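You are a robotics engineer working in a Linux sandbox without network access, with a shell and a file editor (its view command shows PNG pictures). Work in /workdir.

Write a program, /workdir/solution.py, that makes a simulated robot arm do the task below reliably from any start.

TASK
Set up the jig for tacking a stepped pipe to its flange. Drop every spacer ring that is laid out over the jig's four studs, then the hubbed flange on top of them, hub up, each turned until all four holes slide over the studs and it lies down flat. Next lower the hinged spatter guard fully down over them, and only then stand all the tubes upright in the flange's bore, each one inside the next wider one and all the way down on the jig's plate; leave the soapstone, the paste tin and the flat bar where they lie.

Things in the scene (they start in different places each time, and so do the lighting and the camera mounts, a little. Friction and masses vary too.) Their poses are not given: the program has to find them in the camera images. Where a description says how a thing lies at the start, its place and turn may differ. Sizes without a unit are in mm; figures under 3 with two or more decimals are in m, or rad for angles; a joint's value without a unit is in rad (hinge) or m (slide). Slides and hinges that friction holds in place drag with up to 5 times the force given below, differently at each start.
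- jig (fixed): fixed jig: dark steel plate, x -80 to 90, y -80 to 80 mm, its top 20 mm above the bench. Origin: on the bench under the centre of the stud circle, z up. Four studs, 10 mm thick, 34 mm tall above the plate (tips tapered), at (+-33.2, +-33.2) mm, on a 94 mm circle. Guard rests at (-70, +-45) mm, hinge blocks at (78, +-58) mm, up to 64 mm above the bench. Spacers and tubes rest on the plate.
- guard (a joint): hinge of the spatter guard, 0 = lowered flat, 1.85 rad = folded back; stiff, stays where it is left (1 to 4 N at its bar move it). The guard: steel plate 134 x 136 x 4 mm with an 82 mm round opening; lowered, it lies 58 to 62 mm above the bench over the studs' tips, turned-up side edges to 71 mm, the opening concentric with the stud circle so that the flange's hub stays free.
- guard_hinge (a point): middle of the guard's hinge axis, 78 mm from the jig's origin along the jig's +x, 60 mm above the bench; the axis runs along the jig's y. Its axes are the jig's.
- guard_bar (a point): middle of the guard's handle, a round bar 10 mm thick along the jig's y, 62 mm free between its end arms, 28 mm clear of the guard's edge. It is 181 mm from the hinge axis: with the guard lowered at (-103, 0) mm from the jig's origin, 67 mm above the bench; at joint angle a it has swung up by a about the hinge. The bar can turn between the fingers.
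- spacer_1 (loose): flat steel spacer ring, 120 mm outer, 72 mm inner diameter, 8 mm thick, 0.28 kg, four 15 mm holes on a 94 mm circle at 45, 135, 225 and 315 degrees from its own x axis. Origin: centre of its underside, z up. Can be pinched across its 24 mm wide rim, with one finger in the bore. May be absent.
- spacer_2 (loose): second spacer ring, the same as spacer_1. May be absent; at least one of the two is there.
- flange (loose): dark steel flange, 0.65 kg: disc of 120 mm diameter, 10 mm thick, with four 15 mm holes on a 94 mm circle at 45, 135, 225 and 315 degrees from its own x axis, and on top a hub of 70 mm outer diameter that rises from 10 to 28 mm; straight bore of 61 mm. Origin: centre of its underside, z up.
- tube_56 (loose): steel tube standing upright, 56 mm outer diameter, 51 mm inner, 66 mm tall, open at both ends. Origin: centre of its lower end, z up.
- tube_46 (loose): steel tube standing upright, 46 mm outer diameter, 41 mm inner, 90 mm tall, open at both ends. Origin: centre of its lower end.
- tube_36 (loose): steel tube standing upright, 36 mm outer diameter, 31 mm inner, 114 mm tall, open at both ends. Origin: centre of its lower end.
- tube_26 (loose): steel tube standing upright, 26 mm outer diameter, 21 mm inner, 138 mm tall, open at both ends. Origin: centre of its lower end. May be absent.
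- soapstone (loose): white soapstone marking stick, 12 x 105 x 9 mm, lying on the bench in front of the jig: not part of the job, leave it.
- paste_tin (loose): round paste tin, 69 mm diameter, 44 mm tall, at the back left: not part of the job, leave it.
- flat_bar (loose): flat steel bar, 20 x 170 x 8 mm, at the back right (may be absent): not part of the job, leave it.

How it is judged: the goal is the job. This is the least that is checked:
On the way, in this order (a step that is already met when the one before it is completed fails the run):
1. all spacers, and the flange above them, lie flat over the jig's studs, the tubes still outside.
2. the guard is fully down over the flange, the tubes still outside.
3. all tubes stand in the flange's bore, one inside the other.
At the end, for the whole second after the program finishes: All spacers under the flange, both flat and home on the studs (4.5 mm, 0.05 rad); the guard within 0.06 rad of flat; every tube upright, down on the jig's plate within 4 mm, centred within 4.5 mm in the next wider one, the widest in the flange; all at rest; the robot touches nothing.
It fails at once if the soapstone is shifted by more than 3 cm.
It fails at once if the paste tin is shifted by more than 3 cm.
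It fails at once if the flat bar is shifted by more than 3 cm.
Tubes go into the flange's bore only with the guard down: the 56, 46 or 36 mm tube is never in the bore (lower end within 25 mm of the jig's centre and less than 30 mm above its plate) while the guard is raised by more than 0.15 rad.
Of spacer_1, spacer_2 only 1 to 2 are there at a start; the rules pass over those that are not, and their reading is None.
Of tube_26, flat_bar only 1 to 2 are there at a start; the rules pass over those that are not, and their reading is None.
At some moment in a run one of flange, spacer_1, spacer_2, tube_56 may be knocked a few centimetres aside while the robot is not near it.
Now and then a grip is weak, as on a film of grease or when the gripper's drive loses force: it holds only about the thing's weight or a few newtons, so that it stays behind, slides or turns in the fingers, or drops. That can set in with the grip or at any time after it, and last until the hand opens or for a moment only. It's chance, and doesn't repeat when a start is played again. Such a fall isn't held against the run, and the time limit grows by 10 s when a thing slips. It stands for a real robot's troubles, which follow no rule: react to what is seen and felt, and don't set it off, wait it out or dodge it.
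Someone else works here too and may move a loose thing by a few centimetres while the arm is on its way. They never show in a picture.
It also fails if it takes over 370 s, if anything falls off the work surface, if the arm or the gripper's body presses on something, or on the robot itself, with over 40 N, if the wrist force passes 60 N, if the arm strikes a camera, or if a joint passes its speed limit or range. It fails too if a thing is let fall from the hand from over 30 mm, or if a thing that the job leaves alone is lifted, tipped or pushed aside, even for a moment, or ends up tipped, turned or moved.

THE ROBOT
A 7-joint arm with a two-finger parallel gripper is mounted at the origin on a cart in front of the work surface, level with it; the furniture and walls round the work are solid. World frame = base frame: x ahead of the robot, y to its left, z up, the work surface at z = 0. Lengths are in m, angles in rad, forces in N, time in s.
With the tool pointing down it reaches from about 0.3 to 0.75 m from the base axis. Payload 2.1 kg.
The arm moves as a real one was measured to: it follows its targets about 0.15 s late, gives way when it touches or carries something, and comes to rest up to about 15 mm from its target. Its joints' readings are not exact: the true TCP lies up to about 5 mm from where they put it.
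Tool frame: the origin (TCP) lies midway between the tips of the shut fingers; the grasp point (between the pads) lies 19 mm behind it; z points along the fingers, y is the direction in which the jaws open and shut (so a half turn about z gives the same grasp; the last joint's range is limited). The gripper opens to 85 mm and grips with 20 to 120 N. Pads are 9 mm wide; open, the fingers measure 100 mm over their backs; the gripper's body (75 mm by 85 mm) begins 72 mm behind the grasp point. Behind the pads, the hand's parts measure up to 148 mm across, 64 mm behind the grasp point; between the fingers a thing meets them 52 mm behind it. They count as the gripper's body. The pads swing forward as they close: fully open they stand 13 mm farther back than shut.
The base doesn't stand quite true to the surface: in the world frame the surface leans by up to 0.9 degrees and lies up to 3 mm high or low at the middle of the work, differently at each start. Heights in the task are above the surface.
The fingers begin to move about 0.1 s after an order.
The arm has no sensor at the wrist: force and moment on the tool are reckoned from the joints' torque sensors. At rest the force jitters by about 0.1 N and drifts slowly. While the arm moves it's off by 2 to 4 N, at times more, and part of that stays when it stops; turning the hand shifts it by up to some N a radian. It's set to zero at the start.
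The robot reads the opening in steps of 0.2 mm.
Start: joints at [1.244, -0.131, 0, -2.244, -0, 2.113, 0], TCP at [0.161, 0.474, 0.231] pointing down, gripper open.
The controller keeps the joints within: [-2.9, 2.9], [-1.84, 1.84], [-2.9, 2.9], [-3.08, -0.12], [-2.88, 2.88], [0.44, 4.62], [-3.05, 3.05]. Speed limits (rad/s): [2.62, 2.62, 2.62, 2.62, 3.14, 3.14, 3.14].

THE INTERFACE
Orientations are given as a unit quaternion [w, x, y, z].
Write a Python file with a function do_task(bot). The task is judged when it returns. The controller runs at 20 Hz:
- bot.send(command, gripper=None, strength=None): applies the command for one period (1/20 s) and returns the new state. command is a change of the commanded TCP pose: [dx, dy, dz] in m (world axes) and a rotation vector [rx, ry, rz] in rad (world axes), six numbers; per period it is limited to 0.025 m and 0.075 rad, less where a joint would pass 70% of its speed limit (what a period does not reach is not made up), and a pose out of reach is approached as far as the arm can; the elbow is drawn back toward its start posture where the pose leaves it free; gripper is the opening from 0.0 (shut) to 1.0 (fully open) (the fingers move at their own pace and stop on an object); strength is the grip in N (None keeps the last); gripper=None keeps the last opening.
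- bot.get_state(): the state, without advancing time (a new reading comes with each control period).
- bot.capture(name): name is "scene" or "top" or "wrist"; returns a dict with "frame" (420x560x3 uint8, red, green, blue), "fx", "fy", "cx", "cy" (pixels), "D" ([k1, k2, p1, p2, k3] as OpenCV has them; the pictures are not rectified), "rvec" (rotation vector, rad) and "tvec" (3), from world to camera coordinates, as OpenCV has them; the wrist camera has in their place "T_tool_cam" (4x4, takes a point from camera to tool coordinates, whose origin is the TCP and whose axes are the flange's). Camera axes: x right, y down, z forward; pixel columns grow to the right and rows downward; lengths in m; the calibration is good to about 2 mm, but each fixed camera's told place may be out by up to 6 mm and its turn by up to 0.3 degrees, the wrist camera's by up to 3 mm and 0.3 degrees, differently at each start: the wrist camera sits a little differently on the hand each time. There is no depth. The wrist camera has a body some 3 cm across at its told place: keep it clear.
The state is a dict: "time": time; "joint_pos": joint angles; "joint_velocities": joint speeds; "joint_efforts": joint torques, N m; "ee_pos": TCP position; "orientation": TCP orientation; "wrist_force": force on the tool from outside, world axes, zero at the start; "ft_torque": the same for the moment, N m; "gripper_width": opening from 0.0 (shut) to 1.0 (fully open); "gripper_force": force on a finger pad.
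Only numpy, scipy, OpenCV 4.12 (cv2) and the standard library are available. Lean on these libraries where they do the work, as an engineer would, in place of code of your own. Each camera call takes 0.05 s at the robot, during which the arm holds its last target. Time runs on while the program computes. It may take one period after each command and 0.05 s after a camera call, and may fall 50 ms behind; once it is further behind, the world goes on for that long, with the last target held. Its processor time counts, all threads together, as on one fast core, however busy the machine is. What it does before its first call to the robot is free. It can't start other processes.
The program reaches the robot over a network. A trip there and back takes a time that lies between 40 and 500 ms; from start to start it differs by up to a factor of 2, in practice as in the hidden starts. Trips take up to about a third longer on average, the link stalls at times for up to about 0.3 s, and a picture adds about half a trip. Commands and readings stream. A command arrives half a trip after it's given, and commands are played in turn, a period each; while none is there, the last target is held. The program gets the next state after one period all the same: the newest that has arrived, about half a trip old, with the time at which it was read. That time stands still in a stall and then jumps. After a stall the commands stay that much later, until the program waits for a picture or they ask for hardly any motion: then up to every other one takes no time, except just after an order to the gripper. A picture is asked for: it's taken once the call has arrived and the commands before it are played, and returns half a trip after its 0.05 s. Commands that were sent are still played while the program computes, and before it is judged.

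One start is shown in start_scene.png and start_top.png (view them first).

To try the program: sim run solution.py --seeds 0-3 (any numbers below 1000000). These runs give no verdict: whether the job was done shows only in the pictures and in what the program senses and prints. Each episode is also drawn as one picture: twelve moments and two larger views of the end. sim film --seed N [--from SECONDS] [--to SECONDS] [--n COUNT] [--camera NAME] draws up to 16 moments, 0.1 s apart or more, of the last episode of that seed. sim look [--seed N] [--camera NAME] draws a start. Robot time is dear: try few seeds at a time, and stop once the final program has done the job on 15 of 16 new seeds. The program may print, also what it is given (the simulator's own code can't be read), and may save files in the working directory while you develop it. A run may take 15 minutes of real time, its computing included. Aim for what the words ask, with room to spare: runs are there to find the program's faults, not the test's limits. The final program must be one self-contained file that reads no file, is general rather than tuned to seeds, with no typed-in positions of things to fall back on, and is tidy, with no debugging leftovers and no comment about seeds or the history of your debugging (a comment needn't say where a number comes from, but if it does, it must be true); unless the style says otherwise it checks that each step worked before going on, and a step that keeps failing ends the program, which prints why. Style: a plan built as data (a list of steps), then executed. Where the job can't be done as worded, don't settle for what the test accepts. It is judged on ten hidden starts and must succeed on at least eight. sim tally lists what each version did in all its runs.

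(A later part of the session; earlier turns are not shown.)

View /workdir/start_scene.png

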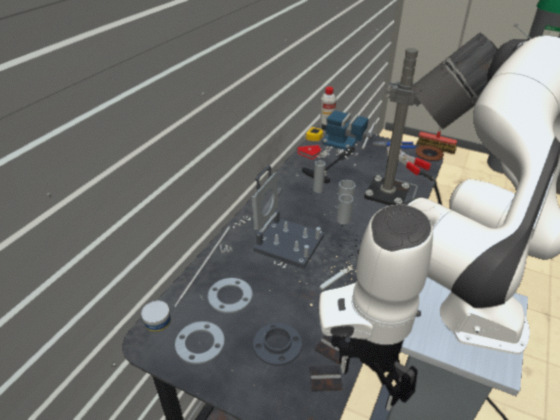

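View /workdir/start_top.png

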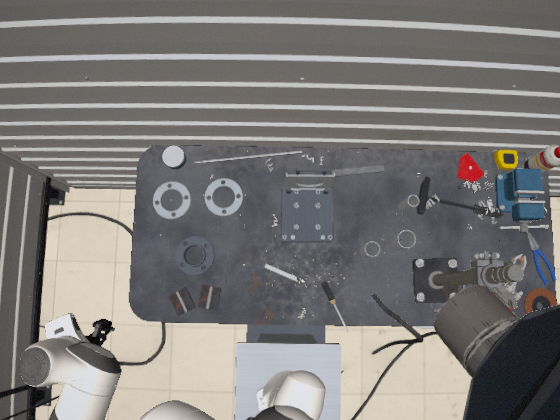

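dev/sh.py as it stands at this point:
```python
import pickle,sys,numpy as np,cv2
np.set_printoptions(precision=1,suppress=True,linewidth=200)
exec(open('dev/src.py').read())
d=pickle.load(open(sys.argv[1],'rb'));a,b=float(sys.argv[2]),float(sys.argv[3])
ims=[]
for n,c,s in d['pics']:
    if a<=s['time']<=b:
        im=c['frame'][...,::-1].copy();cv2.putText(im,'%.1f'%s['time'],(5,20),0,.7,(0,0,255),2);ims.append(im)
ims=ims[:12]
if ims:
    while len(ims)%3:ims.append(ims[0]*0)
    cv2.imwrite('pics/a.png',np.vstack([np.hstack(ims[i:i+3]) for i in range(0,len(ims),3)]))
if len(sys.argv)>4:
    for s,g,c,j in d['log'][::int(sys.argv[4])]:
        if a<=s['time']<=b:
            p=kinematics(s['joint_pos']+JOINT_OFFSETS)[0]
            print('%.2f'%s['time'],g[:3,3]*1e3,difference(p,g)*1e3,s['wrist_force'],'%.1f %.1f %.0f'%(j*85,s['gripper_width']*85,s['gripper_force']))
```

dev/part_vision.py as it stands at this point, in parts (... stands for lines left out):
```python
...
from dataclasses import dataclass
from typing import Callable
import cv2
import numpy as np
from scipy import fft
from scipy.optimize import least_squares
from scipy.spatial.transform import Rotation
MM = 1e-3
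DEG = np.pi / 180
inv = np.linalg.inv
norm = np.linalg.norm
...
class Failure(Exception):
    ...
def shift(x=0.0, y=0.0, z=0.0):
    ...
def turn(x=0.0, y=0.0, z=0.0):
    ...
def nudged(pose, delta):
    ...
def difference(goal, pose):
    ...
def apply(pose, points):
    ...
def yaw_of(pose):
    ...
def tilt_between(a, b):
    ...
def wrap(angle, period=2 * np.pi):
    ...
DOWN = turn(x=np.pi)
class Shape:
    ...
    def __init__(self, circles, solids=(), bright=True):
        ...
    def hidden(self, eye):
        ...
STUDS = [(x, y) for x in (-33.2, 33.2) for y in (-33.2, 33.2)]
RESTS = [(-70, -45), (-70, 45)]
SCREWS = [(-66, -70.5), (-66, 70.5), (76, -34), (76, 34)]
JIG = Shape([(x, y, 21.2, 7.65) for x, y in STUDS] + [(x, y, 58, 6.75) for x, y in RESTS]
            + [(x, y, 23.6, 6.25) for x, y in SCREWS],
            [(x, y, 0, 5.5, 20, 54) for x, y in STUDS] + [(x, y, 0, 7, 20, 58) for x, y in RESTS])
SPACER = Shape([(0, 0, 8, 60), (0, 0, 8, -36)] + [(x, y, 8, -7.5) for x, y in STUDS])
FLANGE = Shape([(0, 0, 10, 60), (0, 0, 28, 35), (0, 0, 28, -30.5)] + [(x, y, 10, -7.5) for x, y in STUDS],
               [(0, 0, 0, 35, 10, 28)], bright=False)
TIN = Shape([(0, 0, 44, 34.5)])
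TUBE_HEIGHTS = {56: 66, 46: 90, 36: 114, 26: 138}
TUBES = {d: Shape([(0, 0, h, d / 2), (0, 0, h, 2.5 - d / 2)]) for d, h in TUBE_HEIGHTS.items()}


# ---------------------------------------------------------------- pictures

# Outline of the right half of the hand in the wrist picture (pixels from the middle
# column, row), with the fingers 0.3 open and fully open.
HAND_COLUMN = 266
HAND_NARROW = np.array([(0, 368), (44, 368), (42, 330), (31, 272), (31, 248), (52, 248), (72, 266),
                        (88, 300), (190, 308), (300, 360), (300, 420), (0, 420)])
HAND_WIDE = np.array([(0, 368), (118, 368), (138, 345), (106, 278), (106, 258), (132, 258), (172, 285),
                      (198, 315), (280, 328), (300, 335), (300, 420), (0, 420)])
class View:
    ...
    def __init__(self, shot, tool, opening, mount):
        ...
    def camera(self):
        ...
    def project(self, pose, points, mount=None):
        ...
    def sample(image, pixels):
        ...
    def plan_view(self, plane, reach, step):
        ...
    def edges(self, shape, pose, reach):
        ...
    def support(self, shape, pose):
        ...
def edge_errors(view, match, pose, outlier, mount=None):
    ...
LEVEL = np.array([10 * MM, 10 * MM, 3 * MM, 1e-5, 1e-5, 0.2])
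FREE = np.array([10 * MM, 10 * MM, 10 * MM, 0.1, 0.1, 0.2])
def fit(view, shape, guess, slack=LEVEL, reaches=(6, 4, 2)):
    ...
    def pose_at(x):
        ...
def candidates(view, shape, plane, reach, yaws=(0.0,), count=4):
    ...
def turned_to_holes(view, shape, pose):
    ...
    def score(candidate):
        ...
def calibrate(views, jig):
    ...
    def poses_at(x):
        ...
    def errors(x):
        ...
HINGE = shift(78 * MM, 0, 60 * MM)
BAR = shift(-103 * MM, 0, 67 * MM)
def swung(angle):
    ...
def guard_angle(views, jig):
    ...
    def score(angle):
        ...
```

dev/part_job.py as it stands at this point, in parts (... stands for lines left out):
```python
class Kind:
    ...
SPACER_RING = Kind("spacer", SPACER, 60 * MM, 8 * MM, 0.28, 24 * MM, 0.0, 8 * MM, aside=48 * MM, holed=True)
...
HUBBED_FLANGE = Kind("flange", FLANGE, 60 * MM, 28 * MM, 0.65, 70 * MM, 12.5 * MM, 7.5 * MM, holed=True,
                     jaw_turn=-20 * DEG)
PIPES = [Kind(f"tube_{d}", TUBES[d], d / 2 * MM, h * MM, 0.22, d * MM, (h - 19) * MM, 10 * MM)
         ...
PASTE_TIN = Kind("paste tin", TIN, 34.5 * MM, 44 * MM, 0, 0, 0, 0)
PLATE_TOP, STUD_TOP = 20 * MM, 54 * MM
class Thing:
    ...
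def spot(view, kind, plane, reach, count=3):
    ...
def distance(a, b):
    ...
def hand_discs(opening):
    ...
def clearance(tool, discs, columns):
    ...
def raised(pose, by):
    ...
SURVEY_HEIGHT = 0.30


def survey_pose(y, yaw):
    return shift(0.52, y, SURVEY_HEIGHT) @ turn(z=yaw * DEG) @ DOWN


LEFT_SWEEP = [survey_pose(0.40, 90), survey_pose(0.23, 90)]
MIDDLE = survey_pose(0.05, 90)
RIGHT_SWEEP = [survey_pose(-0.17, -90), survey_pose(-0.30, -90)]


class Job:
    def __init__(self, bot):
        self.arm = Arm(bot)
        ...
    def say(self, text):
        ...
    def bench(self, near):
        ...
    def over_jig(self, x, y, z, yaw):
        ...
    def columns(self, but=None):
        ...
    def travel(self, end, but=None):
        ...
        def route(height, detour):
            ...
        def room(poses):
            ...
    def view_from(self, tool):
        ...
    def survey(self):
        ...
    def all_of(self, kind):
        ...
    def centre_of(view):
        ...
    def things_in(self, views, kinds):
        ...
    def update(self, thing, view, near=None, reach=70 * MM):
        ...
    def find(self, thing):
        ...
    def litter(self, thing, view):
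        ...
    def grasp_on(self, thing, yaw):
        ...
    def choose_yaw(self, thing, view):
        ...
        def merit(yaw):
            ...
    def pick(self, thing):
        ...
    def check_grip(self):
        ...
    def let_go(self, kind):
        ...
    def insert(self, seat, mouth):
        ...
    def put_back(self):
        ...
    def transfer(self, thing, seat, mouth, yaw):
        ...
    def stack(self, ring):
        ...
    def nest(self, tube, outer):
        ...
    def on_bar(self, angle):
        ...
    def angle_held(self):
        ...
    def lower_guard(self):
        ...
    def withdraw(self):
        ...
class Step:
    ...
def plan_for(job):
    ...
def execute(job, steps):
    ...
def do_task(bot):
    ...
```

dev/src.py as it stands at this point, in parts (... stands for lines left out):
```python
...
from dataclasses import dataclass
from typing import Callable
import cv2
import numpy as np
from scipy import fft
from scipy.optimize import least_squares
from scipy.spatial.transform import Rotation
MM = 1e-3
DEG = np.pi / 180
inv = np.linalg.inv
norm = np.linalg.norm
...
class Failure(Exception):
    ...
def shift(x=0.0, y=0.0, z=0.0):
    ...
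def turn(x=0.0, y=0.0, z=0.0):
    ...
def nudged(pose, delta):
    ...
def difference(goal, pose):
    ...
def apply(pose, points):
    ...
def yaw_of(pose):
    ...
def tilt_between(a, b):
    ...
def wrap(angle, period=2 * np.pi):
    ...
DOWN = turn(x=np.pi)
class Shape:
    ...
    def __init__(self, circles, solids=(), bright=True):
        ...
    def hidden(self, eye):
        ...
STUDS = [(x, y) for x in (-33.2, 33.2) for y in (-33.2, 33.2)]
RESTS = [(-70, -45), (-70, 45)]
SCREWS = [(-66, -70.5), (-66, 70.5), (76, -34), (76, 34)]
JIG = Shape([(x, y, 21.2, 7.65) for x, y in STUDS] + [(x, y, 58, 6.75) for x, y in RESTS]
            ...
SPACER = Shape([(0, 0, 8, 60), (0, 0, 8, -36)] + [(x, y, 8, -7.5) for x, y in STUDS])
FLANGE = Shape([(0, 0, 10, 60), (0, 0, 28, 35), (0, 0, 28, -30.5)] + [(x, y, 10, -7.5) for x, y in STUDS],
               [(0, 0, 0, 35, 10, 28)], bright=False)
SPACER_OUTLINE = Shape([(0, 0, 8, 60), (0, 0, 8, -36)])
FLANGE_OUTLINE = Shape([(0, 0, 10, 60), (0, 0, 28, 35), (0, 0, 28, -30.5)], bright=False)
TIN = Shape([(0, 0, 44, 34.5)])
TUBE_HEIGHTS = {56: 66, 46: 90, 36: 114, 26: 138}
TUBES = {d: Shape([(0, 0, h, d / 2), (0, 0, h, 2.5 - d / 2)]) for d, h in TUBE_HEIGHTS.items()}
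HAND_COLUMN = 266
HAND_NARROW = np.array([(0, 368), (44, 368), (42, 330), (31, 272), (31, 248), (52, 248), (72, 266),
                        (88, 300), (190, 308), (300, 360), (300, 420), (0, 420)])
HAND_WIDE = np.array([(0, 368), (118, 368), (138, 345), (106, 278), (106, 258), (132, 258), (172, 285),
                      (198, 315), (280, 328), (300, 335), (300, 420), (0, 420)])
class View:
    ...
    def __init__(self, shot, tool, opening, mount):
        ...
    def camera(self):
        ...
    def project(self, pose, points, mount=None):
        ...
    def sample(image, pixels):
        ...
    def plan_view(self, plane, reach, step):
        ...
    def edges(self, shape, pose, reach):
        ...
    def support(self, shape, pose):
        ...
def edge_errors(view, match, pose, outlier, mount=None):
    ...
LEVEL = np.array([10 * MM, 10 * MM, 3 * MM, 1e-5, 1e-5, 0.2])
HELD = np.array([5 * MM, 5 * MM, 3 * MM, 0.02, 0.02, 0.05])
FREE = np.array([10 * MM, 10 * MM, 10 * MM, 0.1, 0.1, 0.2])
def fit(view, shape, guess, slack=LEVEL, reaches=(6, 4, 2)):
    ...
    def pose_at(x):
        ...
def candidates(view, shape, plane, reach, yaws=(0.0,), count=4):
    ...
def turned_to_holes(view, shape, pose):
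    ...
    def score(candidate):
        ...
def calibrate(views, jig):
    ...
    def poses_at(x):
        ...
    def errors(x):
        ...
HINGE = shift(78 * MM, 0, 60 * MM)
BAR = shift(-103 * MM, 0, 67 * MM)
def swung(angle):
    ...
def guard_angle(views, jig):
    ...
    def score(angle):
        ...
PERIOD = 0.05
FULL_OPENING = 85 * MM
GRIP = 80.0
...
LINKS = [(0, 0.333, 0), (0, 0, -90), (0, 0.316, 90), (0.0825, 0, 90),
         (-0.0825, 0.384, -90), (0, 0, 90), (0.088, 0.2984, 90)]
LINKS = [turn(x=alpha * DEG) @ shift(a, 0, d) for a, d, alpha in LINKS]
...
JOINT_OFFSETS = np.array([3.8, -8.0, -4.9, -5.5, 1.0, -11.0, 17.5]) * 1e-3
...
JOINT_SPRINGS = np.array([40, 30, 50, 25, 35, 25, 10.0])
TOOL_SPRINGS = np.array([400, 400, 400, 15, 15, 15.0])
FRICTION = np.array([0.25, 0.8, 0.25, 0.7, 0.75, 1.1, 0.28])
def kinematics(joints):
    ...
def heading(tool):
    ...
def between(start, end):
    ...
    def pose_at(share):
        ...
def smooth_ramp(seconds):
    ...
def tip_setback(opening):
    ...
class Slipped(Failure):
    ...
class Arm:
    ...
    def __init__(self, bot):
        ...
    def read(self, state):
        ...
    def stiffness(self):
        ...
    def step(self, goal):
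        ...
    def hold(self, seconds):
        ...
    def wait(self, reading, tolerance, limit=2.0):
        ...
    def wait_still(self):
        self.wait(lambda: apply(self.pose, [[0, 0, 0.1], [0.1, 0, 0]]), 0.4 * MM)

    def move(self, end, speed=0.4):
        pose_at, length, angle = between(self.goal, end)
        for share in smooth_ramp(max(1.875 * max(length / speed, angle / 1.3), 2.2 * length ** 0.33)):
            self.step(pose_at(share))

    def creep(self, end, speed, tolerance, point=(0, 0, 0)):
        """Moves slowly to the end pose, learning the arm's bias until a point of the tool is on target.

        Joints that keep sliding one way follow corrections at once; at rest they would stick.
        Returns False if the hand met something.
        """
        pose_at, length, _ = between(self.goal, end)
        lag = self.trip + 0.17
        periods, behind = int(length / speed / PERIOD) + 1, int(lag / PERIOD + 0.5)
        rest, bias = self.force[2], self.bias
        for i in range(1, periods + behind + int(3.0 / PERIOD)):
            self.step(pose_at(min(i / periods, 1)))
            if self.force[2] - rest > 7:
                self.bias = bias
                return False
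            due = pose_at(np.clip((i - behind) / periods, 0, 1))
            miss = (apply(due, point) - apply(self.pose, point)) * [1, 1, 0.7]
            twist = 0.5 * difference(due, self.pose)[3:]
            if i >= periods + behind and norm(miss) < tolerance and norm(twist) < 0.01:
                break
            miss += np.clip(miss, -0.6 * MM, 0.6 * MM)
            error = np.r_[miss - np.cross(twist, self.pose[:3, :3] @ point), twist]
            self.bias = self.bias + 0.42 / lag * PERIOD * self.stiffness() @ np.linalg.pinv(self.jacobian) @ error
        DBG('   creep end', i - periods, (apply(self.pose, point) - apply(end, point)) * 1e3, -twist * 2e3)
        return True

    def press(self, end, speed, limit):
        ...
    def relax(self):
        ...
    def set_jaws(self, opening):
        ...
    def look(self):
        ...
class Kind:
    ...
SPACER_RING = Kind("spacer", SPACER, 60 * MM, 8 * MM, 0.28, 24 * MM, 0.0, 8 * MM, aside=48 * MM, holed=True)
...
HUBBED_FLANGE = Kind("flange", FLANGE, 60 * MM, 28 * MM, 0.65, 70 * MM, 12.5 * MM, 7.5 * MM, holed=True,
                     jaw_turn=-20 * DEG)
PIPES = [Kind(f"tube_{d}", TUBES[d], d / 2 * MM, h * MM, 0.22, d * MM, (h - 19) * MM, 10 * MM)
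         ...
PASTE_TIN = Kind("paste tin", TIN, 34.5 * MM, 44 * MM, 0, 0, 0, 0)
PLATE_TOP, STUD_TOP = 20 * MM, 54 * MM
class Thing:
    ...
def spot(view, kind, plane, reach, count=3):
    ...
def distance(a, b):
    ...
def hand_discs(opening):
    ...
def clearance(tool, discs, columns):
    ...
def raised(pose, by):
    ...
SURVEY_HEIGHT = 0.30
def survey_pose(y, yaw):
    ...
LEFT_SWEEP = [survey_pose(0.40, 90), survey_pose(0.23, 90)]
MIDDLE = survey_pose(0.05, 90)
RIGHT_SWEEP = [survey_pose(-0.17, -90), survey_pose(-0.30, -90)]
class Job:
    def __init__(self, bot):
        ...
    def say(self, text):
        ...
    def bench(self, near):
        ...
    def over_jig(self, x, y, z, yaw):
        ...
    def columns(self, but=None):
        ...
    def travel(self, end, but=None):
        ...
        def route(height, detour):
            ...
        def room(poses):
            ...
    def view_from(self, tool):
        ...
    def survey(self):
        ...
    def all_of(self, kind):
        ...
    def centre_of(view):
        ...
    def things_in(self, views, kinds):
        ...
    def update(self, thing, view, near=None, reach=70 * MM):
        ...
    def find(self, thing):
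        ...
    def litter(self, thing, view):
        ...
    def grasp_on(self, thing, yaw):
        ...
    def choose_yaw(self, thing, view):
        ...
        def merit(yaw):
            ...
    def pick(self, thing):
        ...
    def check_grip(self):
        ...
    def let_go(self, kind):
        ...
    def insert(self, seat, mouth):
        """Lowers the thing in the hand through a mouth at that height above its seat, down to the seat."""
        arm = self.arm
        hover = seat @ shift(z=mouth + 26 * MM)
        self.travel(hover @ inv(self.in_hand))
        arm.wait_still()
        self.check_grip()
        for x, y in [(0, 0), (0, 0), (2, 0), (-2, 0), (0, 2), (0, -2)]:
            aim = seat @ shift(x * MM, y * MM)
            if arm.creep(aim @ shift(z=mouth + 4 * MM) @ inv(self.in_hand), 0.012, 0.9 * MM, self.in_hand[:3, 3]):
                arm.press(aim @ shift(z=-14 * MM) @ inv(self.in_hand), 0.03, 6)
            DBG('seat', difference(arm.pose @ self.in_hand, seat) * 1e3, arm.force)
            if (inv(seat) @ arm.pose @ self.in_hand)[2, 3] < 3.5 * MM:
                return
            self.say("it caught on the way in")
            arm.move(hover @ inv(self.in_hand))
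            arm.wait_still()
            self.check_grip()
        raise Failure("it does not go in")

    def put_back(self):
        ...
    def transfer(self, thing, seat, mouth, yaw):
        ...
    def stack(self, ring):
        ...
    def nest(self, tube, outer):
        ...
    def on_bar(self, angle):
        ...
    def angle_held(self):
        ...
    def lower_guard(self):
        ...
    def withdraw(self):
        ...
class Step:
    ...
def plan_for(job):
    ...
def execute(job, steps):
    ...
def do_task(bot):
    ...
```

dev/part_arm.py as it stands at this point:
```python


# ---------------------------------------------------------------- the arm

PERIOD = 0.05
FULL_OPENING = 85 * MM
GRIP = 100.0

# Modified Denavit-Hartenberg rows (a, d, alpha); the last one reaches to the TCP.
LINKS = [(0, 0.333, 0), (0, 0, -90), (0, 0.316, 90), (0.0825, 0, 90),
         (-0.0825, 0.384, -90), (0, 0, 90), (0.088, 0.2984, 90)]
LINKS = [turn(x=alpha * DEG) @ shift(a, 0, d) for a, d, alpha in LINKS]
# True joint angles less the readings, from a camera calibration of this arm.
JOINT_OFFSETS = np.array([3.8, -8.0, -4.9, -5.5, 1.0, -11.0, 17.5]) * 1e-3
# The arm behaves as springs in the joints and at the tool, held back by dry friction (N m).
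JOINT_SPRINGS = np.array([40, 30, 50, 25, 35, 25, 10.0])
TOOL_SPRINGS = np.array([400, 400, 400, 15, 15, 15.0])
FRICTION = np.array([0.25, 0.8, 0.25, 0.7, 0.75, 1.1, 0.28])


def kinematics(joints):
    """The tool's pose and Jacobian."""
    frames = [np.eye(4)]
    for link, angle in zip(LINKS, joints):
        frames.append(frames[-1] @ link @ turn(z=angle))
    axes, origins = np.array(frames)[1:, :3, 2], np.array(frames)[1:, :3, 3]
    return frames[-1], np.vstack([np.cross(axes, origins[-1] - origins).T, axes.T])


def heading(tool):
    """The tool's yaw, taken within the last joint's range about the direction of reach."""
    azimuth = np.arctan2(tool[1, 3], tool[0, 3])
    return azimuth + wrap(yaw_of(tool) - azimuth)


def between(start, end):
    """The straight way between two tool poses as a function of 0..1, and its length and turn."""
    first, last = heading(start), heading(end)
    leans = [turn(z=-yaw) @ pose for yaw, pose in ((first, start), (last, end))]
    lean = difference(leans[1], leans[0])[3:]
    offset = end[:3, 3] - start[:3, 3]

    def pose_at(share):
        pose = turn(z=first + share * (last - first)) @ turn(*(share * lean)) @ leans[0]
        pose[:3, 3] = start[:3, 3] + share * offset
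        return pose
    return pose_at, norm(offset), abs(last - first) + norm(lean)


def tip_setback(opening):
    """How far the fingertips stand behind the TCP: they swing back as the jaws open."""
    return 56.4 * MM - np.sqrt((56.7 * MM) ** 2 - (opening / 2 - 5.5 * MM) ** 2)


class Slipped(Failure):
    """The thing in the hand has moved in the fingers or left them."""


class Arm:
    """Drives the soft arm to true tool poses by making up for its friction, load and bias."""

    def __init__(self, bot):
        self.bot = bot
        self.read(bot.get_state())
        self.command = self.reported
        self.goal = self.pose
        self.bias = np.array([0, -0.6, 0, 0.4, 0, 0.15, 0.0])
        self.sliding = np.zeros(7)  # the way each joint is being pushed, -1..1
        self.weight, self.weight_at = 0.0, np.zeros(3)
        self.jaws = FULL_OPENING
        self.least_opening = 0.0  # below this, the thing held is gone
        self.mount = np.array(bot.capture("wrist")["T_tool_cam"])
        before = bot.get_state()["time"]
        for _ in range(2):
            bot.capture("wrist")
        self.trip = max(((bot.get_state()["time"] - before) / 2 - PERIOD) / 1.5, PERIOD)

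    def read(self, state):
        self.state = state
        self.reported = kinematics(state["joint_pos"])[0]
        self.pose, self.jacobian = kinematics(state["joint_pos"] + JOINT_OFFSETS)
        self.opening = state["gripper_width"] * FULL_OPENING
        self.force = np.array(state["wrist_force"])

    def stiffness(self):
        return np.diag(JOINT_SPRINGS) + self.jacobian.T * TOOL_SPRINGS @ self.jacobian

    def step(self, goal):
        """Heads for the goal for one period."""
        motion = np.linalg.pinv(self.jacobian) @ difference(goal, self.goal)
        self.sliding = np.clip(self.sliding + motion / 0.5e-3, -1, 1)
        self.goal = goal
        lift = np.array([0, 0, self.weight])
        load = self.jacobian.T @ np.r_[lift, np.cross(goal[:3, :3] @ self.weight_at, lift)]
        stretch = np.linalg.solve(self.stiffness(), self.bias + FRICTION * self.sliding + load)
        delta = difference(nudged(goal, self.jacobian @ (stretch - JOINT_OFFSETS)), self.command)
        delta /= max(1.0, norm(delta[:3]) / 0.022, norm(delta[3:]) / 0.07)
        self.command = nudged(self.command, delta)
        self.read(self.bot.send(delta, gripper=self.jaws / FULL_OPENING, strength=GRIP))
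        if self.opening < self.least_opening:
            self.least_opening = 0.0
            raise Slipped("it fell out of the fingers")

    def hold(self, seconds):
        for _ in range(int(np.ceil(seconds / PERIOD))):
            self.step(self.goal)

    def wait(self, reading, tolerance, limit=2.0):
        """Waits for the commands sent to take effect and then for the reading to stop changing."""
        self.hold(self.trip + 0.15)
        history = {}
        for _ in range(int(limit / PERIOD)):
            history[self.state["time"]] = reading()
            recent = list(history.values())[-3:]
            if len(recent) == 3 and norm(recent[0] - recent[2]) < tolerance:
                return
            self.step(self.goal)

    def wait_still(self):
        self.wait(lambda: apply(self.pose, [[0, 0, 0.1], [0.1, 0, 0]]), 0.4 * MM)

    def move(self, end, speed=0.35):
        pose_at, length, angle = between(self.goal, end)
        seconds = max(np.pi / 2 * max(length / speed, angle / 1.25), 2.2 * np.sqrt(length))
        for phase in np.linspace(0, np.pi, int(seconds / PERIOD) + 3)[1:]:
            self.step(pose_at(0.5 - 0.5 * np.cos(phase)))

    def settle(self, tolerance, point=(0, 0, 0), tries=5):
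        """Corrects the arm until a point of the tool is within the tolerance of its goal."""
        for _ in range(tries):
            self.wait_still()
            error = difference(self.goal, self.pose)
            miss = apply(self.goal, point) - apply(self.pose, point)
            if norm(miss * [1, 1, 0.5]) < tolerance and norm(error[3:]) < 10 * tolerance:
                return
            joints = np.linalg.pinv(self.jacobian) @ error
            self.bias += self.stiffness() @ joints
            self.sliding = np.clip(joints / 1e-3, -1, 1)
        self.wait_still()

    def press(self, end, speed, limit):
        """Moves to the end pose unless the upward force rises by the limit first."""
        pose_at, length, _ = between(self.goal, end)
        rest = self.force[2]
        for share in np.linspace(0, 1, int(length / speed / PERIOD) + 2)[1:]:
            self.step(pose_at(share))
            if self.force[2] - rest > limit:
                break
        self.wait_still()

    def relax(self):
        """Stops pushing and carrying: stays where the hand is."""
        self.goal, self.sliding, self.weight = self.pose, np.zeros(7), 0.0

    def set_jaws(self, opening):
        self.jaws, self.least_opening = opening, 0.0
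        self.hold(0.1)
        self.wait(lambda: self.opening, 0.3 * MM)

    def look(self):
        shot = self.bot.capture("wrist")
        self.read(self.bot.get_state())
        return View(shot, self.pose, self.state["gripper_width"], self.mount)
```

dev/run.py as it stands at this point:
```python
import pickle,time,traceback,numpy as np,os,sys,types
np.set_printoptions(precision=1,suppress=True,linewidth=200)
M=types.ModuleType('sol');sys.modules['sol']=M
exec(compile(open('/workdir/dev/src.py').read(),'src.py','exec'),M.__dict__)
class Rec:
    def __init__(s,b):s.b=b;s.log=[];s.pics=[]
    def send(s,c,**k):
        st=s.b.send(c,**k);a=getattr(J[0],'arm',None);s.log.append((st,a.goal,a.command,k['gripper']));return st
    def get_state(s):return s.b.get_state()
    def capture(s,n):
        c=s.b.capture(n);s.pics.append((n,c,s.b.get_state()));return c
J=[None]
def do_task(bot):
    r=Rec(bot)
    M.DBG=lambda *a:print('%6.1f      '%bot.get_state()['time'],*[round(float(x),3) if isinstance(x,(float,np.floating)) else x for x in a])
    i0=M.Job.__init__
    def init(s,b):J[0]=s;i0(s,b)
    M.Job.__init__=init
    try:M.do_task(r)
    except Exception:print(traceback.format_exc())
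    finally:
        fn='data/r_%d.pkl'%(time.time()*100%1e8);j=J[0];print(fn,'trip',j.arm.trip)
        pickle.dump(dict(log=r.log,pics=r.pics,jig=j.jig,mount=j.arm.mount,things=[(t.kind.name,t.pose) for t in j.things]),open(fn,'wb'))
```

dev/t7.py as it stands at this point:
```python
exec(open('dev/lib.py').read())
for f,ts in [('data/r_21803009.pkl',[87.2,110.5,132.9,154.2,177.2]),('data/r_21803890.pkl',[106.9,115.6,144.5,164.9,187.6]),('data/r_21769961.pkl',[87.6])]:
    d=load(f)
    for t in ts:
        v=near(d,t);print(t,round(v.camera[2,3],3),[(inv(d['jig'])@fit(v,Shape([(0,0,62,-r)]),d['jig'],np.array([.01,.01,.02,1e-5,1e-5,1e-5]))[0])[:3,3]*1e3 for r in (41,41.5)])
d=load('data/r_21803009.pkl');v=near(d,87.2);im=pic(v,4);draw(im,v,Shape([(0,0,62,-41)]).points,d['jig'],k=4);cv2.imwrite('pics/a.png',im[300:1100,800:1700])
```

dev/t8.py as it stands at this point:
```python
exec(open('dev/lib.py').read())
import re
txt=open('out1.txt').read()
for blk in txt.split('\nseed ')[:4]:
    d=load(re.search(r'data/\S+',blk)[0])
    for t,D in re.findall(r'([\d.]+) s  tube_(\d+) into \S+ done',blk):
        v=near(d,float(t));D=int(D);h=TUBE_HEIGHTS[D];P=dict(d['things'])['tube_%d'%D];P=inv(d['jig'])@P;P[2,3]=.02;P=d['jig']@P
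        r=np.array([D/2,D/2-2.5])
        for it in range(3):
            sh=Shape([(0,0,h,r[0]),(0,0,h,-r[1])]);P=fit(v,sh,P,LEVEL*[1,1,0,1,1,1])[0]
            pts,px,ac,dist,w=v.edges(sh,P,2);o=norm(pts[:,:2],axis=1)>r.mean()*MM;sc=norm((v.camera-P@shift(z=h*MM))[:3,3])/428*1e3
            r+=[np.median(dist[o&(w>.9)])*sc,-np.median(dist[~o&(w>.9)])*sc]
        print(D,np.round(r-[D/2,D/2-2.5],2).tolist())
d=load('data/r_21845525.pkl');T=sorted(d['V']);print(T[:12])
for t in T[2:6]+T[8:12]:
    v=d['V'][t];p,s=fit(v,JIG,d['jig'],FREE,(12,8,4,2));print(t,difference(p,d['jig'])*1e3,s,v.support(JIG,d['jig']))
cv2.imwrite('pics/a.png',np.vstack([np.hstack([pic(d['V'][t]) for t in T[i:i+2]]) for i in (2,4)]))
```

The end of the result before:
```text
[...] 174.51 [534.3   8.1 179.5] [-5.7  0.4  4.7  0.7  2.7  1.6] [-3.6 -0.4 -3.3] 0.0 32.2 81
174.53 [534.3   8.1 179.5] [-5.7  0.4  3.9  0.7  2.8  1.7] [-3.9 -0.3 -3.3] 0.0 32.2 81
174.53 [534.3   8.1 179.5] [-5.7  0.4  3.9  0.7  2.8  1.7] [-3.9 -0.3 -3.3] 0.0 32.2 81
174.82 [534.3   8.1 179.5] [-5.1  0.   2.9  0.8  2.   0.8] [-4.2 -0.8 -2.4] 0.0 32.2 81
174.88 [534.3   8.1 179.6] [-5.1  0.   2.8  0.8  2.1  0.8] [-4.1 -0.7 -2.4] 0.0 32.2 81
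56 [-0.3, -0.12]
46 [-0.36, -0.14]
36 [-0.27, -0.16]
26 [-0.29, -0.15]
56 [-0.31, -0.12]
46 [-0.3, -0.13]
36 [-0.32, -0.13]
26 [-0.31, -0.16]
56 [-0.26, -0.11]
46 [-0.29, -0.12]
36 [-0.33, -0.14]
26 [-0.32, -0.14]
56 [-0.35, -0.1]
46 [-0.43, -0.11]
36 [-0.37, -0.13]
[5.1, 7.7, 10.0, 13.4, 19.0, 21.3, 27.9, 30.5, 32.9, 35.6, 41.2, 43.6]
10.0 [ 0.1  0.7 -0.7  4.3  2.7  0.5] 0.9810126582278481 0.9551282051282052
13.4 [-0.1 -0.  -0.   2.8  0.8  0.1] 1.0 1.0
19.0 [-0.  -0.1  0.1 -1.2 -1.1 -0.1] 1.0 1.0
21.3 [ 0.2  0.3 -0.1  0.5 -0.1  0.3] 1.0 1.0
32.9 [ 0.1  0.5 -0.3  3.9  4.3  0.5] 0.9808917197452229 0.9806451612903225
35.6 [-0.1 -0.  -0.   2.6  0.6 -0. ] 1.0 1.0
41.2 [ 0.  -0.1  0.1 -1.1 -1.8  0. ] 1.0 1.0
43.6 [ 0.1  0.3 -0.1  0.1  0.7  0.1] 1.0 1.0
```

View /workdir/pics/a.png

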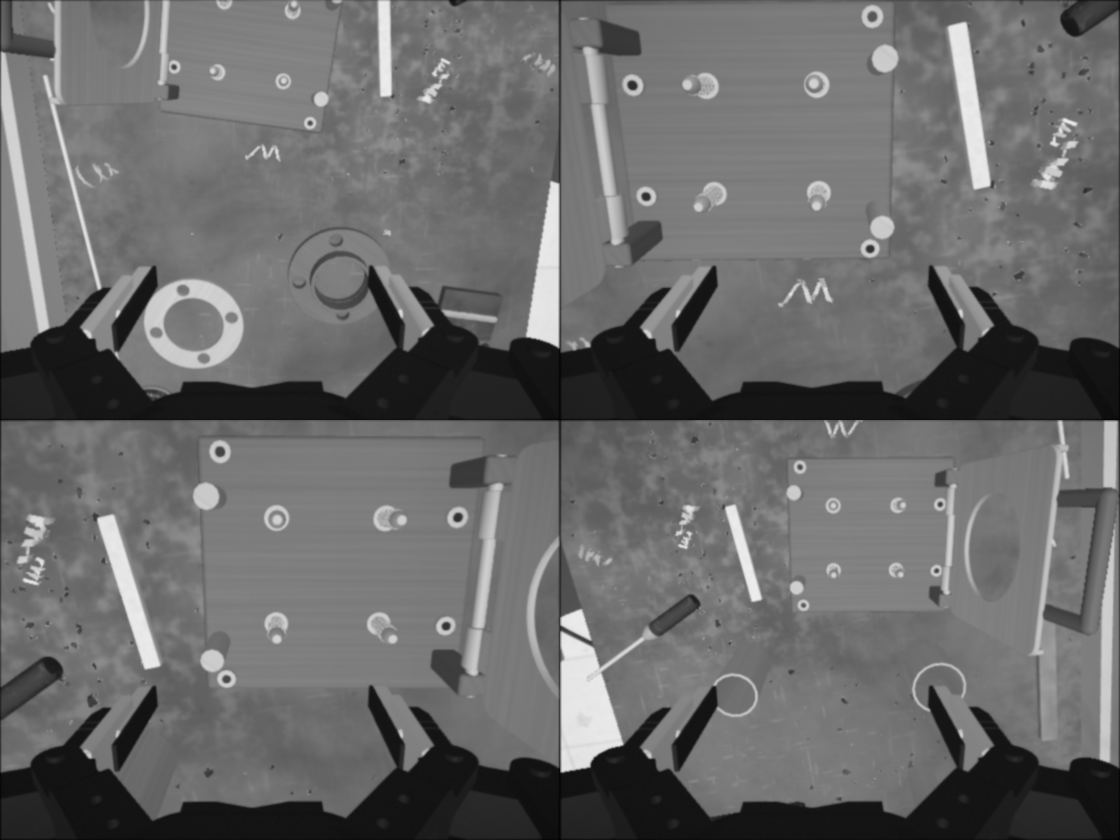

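```bash
cd /workdir; python3 - <<'E'
exec(open('dev/ed.py').read())
R("TUBES = {d: Shape([(0, 0, h, d / 2), (0, 0, h, 2.5 - d / 2)])","# The tubes are faceted, so that their rims look a little smaller than their nominal size.\nTUBES = {d: Shape([(0, 0, h, d / 2 - 0.3), (0, 0, h, 2.65 - d / 2)])")
R("MIDDLE = survey_pose(0.05, 90)","MIDDLE = survey_pose(0.01, 90)")
B("    def creep(","    def press(",'''    def creep(self, end, speed, tolerance, point=(0, 0, 0), gate=1.0):
        """Moves slowly to the end pose, learning the arm's bias so that a point of the tool is on track.

        Joints that keep sliding one way follow corrections at once; at rest they would stick.
        At the share of the way given as gate it waits, for a while, until the point is within
        the tolerance. Returns False if the hand met something.
        """
        pose_at, length, _ = between(self.goal, end)
        lag = self.trip + 0.2
        shares = [0.0] * int(lag / PERIOD + 0.5)
        rest, bias, patience, on_track = self.force[2], self.bias, 2.0, False
        while True:
            share = min(shares[-1] + speed * PERIOD / max(length, MM), 1.0)
            if shares[-1] <= gate <= share and not on_track and patience > 0:
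                share, patience = gate, patience - PERIOD
            elif shares[-1] == 1.0 and gate < 1.0 or shares[0] == 1.0:
                break
            shares = shares[1:] + [share]
            self.step(pose_at(share))
            if self.force[2] - rest > 7:
                self.bias = bias
                return False
            due = pose_at(shares[0])
            miss = apply(due, point) - apply(self.pose, point)
            # Once stopped, the hand is not pulled up again: that would reverse the joints.
            miss[2] = 0.5 * miss[2] if shares[0] < share else min(miss[2], 0)
            on_track = norm(miss if gate == 1.0 else miss[:2]) < tolerance
            twist = 0.5 * difference(due, self.pose)[3:]
            miss += np.clip(miss, -0.6 * MM, 0.6 * MM)
            error = np.r_[miss - np.cross(twist, self.pose[:3, :3] @ point), twist]
            self.bias = self.bias + 0.42 / lag * PERIOD * self.stiffness() @ np.linalg.pinv(self.jacobian) @ error
        DBG('   creep end', round(patience, 2), (apply(self.pose, point) - apply(due, point)) * 1e3, -twist * 2e3)
        return True

''')
R("if arm.creep(aim @ shift(z=mouth + 4 * MM) @ inv(self.in_hand), 0.012, 0.9 * MM, self.in_hand[:3, 3]):","if arm.creep(aim @ shift(z=mouth - 10 * MM) @ inv(self.in_hand), 0.012, 1.0 * MM, self.in_hand[:3, 3], 0.64):")
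W()
E
python3 - <<'E'
s=open('/workdir/dev/run.py').read()
body='''
def drop(j,thing,frac,seat,mouth,yaw):
    j.pick(thing);a=j.arm
    angle=yaw+M.yaw_of(j.jig)-M.yaw_of(seat@M.inv(j.in_hand))
    seat=seat@M.turn(z=angle-M.wrap(angle,np.pi/2) if thing.kind.holed else angle)
    end=seat@M.shift(z=mouth+.026)@M.inv(j.in_hand);st=a.step;a.least_opening=0
    def step(g):
        if M.distance(g,end)<frac:a.jaws=thing.kind.width+.002
        st(g)
    a.step=step;j.travel(end);a.hold(1);a.step=st;j.held=None;a.weight=0;a.jaws=.085;j.things.remove(thing)
    print('dropped',thing.kind.name,a.state['time'])
    a.move(M.raised(a.goal,.3-a.goal[2,3]))
def task(r):
    j=M.Job(r);j.survey()
    if MODE=='rings':
        for t,f in zip(j.all_of(M.SPACER_RING)+j.all_of(M.HUBBED_FLANGE),(.1,.001,.06)):
            drop(j,t,f,j.jig@M.shift(z=.02),.034,90*M.DEG if t.kind.aside else -20*M.DEG)
            j.view_from(j.over_jig(-.04,.07,.2,90));j.view_from(j.over_jig(-.04,.05,.2,0))
    else:
        j.lower_guard()
        for k,f in zip(M.PIPES,(.15,.1,.2,.03)):
            for t in j.all_of(k):drop(j,t,f,j.jig@M.shift(z=.02),.04+k.height-.066,-45*M.DEG)
        for p in [M.MIDDLE,M.survey_pose(0,0),M.survey_pose(-.05,-90)]+M.RIGHT_SWEEP:j.view_from(p)
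'''
for m in('rings','tubes'):open('/workdir/dev/drop_%s.py'%m,'w').write(s.replace('M.do_task(r)','task(r)')+"MODE='%s'\n"%m+body)
E
(sim run dev/drop_rings.py --seeds 11 > o1.txt; sim run dev/drop_tubes.py --seeds 12 > o2.txt); cat o1.txt o2.txt
```

```text
seed 11: ran (20.76 s, 0.36 s of it while the program computed)
  peaks (forces smoothed over 0.04 s; joint_speed as a share of its limit): {'wrist_N': 1.19, 'joint_speed': 0.39}
  printed:
    Traceback (most recent call last):
      File "/workdir/dev/drop_rings.py", line 19, in do_task
        try:task(r)
            ~~~~^^^
      File "/workdir/dev/drop_rings.py", line 38, in task
        j=M.Job(r);j.survey()
                   ~~~~~~~~^^
      File "src.py", line 694, in survey
    sol.Failure: the pictures of the jig do not agree
    
    data/r_21883260.pkl trip 0.18053333333333332
seed 11 drawn, picture: /workdir/pics/film_15_11.png
1 run
seed 12: ran (111.22 s, 2.27 s of it while the program computed)
  peaks (forces smoothed over 0.04 s; joint_speed as a share of its limit): {'wrist_N': 32.82, 'joint_speed': 0.41}; upsets: ['spacer_1 knocked at 15.2 s']
  printed:
      24.2 s  found spacer, spacer, flange, paste tin, tube_56, tube_46, tube_36, tube_26; guard at 1.69 rad
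      27.9          creep end 2.0 [ 0.6 -0.1 -1.3] [ 1.8  1.7 -0.1]
      28.6       bar 0.005 1.708
      33.9       swept -0.153 -0.035 8.763 [-11.1   1.   25. ]
      38.7       guard -0.011
      44.8          creep end 2.0 [-0.2  0.3  0. ] [-3.5 -0.1 -1.7]
      45.6       closed 51.794 1.0 [ 1.2 -0.2  0.2 -0.  -0.  -0. ] [-1.4  1.7  4. ]
      47.3       grip [ 0.1 -0.   0.   0.5  2.1 -0. ] 1.0 [-0.3  0.1 42.3] [-1.  -5.9  0. ]
    dropped tube_56 50.5917
      58.0          creep end 2.0 [0.3 0.3 0.3] [ 5.9 -2.7 -5. ]
      58.9       closed 41.929 1.0 [ 1.6 -0.2  0.2 -0.  -0.   0. ] [-0.9  1.4  2.7]
      60.3       grip [ 0. -0. -0.  0.  1. -0.] 1.0 [-0.   0.8 68.5] [-8.8  1.3 -0. ]
    dropped tube_46 63.75
      72.9          creep end 1.55 [-0.7 -1.  -1.1] [-6.6  3.8  2.4]
      73.8       closed 31.887 1.0 [ 0.5 -0.5  0.4 -0.   0.  -0. ] [-0.8  1.9  0.4]
      75.2       grip [-0.  -0.   0.   0.1 -0.4 -0. ] 1.0 [-1.  -0.6 93.2] [ 5.9 -5.5  0. ]
    dropped tube_36 80.5
      88.1          creep end 2.0 [ 0.4  0.5 -0.1] [ 5.  -2.9 -0.7]
      89.0       closed 21.845 1.0 [ 0.9 -0.   0.6 -0.  -0.   0. ] [-0.8  1.7  2. ]
      90.4       grip [-0.   0.1  0.  -0.7 -0.4  0. ] 1.0 [ -0.9   1.  117.6] [-7.7 -1.6 -0. ]
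    dropped tube_26 94.5583
    data/r_21900988.pkl trip 0.15556666666666666
seed 12 drawn, picture: /workdir/pics/film_16_12.png
1 run
```

```bash
cd /workdir; cat > dev/t9.py <<'E'
exec(open('dev/lib.py').read())
for f in ['data/r_21883260.pkl','data/r_21845525.pkl']:
    d=load(f);T=sorted(d['V']);V=[d['V'][t] for t in T[2:6]];M=d['pics'][0][1]['T_tool_cam']
    for v in V:v.mount=M
    g=candidates(V[0],JIG,Job.centre_of(V[0]),.16,np.arange(-32,33,4)*DEG,count=2)
    J,s=max((fit(V[0],JIG,x) for x in g),key=lambda i:i[1]);print(difference(J,np.eye(4))*1e3,s)
    for v in V:
        p,s=fit(v,JIG,J,FREE,(12,8,4,2));print(difference(p,J)*1e3,s)
        p,s=fit(v,JIG,candidates(v,JIG,J,.02,count=1)[0],FREE,(4,3,2));print('   ',difference(p,J)*1e3,s)
E
python3 dev/t9.py; python3 dev/sh.py data/r_21900988.pkl 95 120
```

View /workdir/pics/a.png

```text
[ 482.   -49.2   -1.9   -0.    -0.  -188.7] 0.9471544715447154
[ 0.1 -0.  -0.1 -0.9 -6.3 -0. ] 0.943089430894309
    [ 0.1 -0.  -0.1 -0.9 -6.7 -0. ] 0.9512195121951219
[ 1.2 -0.1 -0.4 -2.1 -6.8 -0.6] 1.0
    [ 1.2 -0.1 -0.4 -2.  -6.8 -0.6] 1.0
[ 1.3 -1.6  7.  11.5 19.3 35.7] 0.3373493975903614
    [  2.5  -8.1   0.1  -5.6 -12.8  -0.8] 0.9881889763779528
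[  3.4  -7.3  -0.3  -4.6 -11.   -0.1] 1.0
    [  3.4  -7.2  -0.2  -4.4 -10.8  -0.1] 1.0
[ 535.8  -60.3    1.     0.     0.  -138.4] 0.9872611464968153
[-0.1  0.2  0.4  9.   4.6 -0.7] 0.9810126582278481
    [-0.1  0.2  0.3  9.1  4.5 -0.8] 0.9810126582278481
[-0.5 -0.7  1.1  6.9  3.  -1. ] 1.0
    [-0.5 -0.7  1.1  6.9  3.1 -1. ] 1.0
[-2.8  4.4  5.8 67.9  3.2 20.6] 0.15021459227467812
    [-6.2 -5.9  0.9  6.4  9.6 -1.2] 1.0
[-6.7 -5.2  0.7  8.5 10.3 -0.9] 1.0
    [-6.7 -5.2  0.6  7.9 10.6 -0.9] 1.0
```

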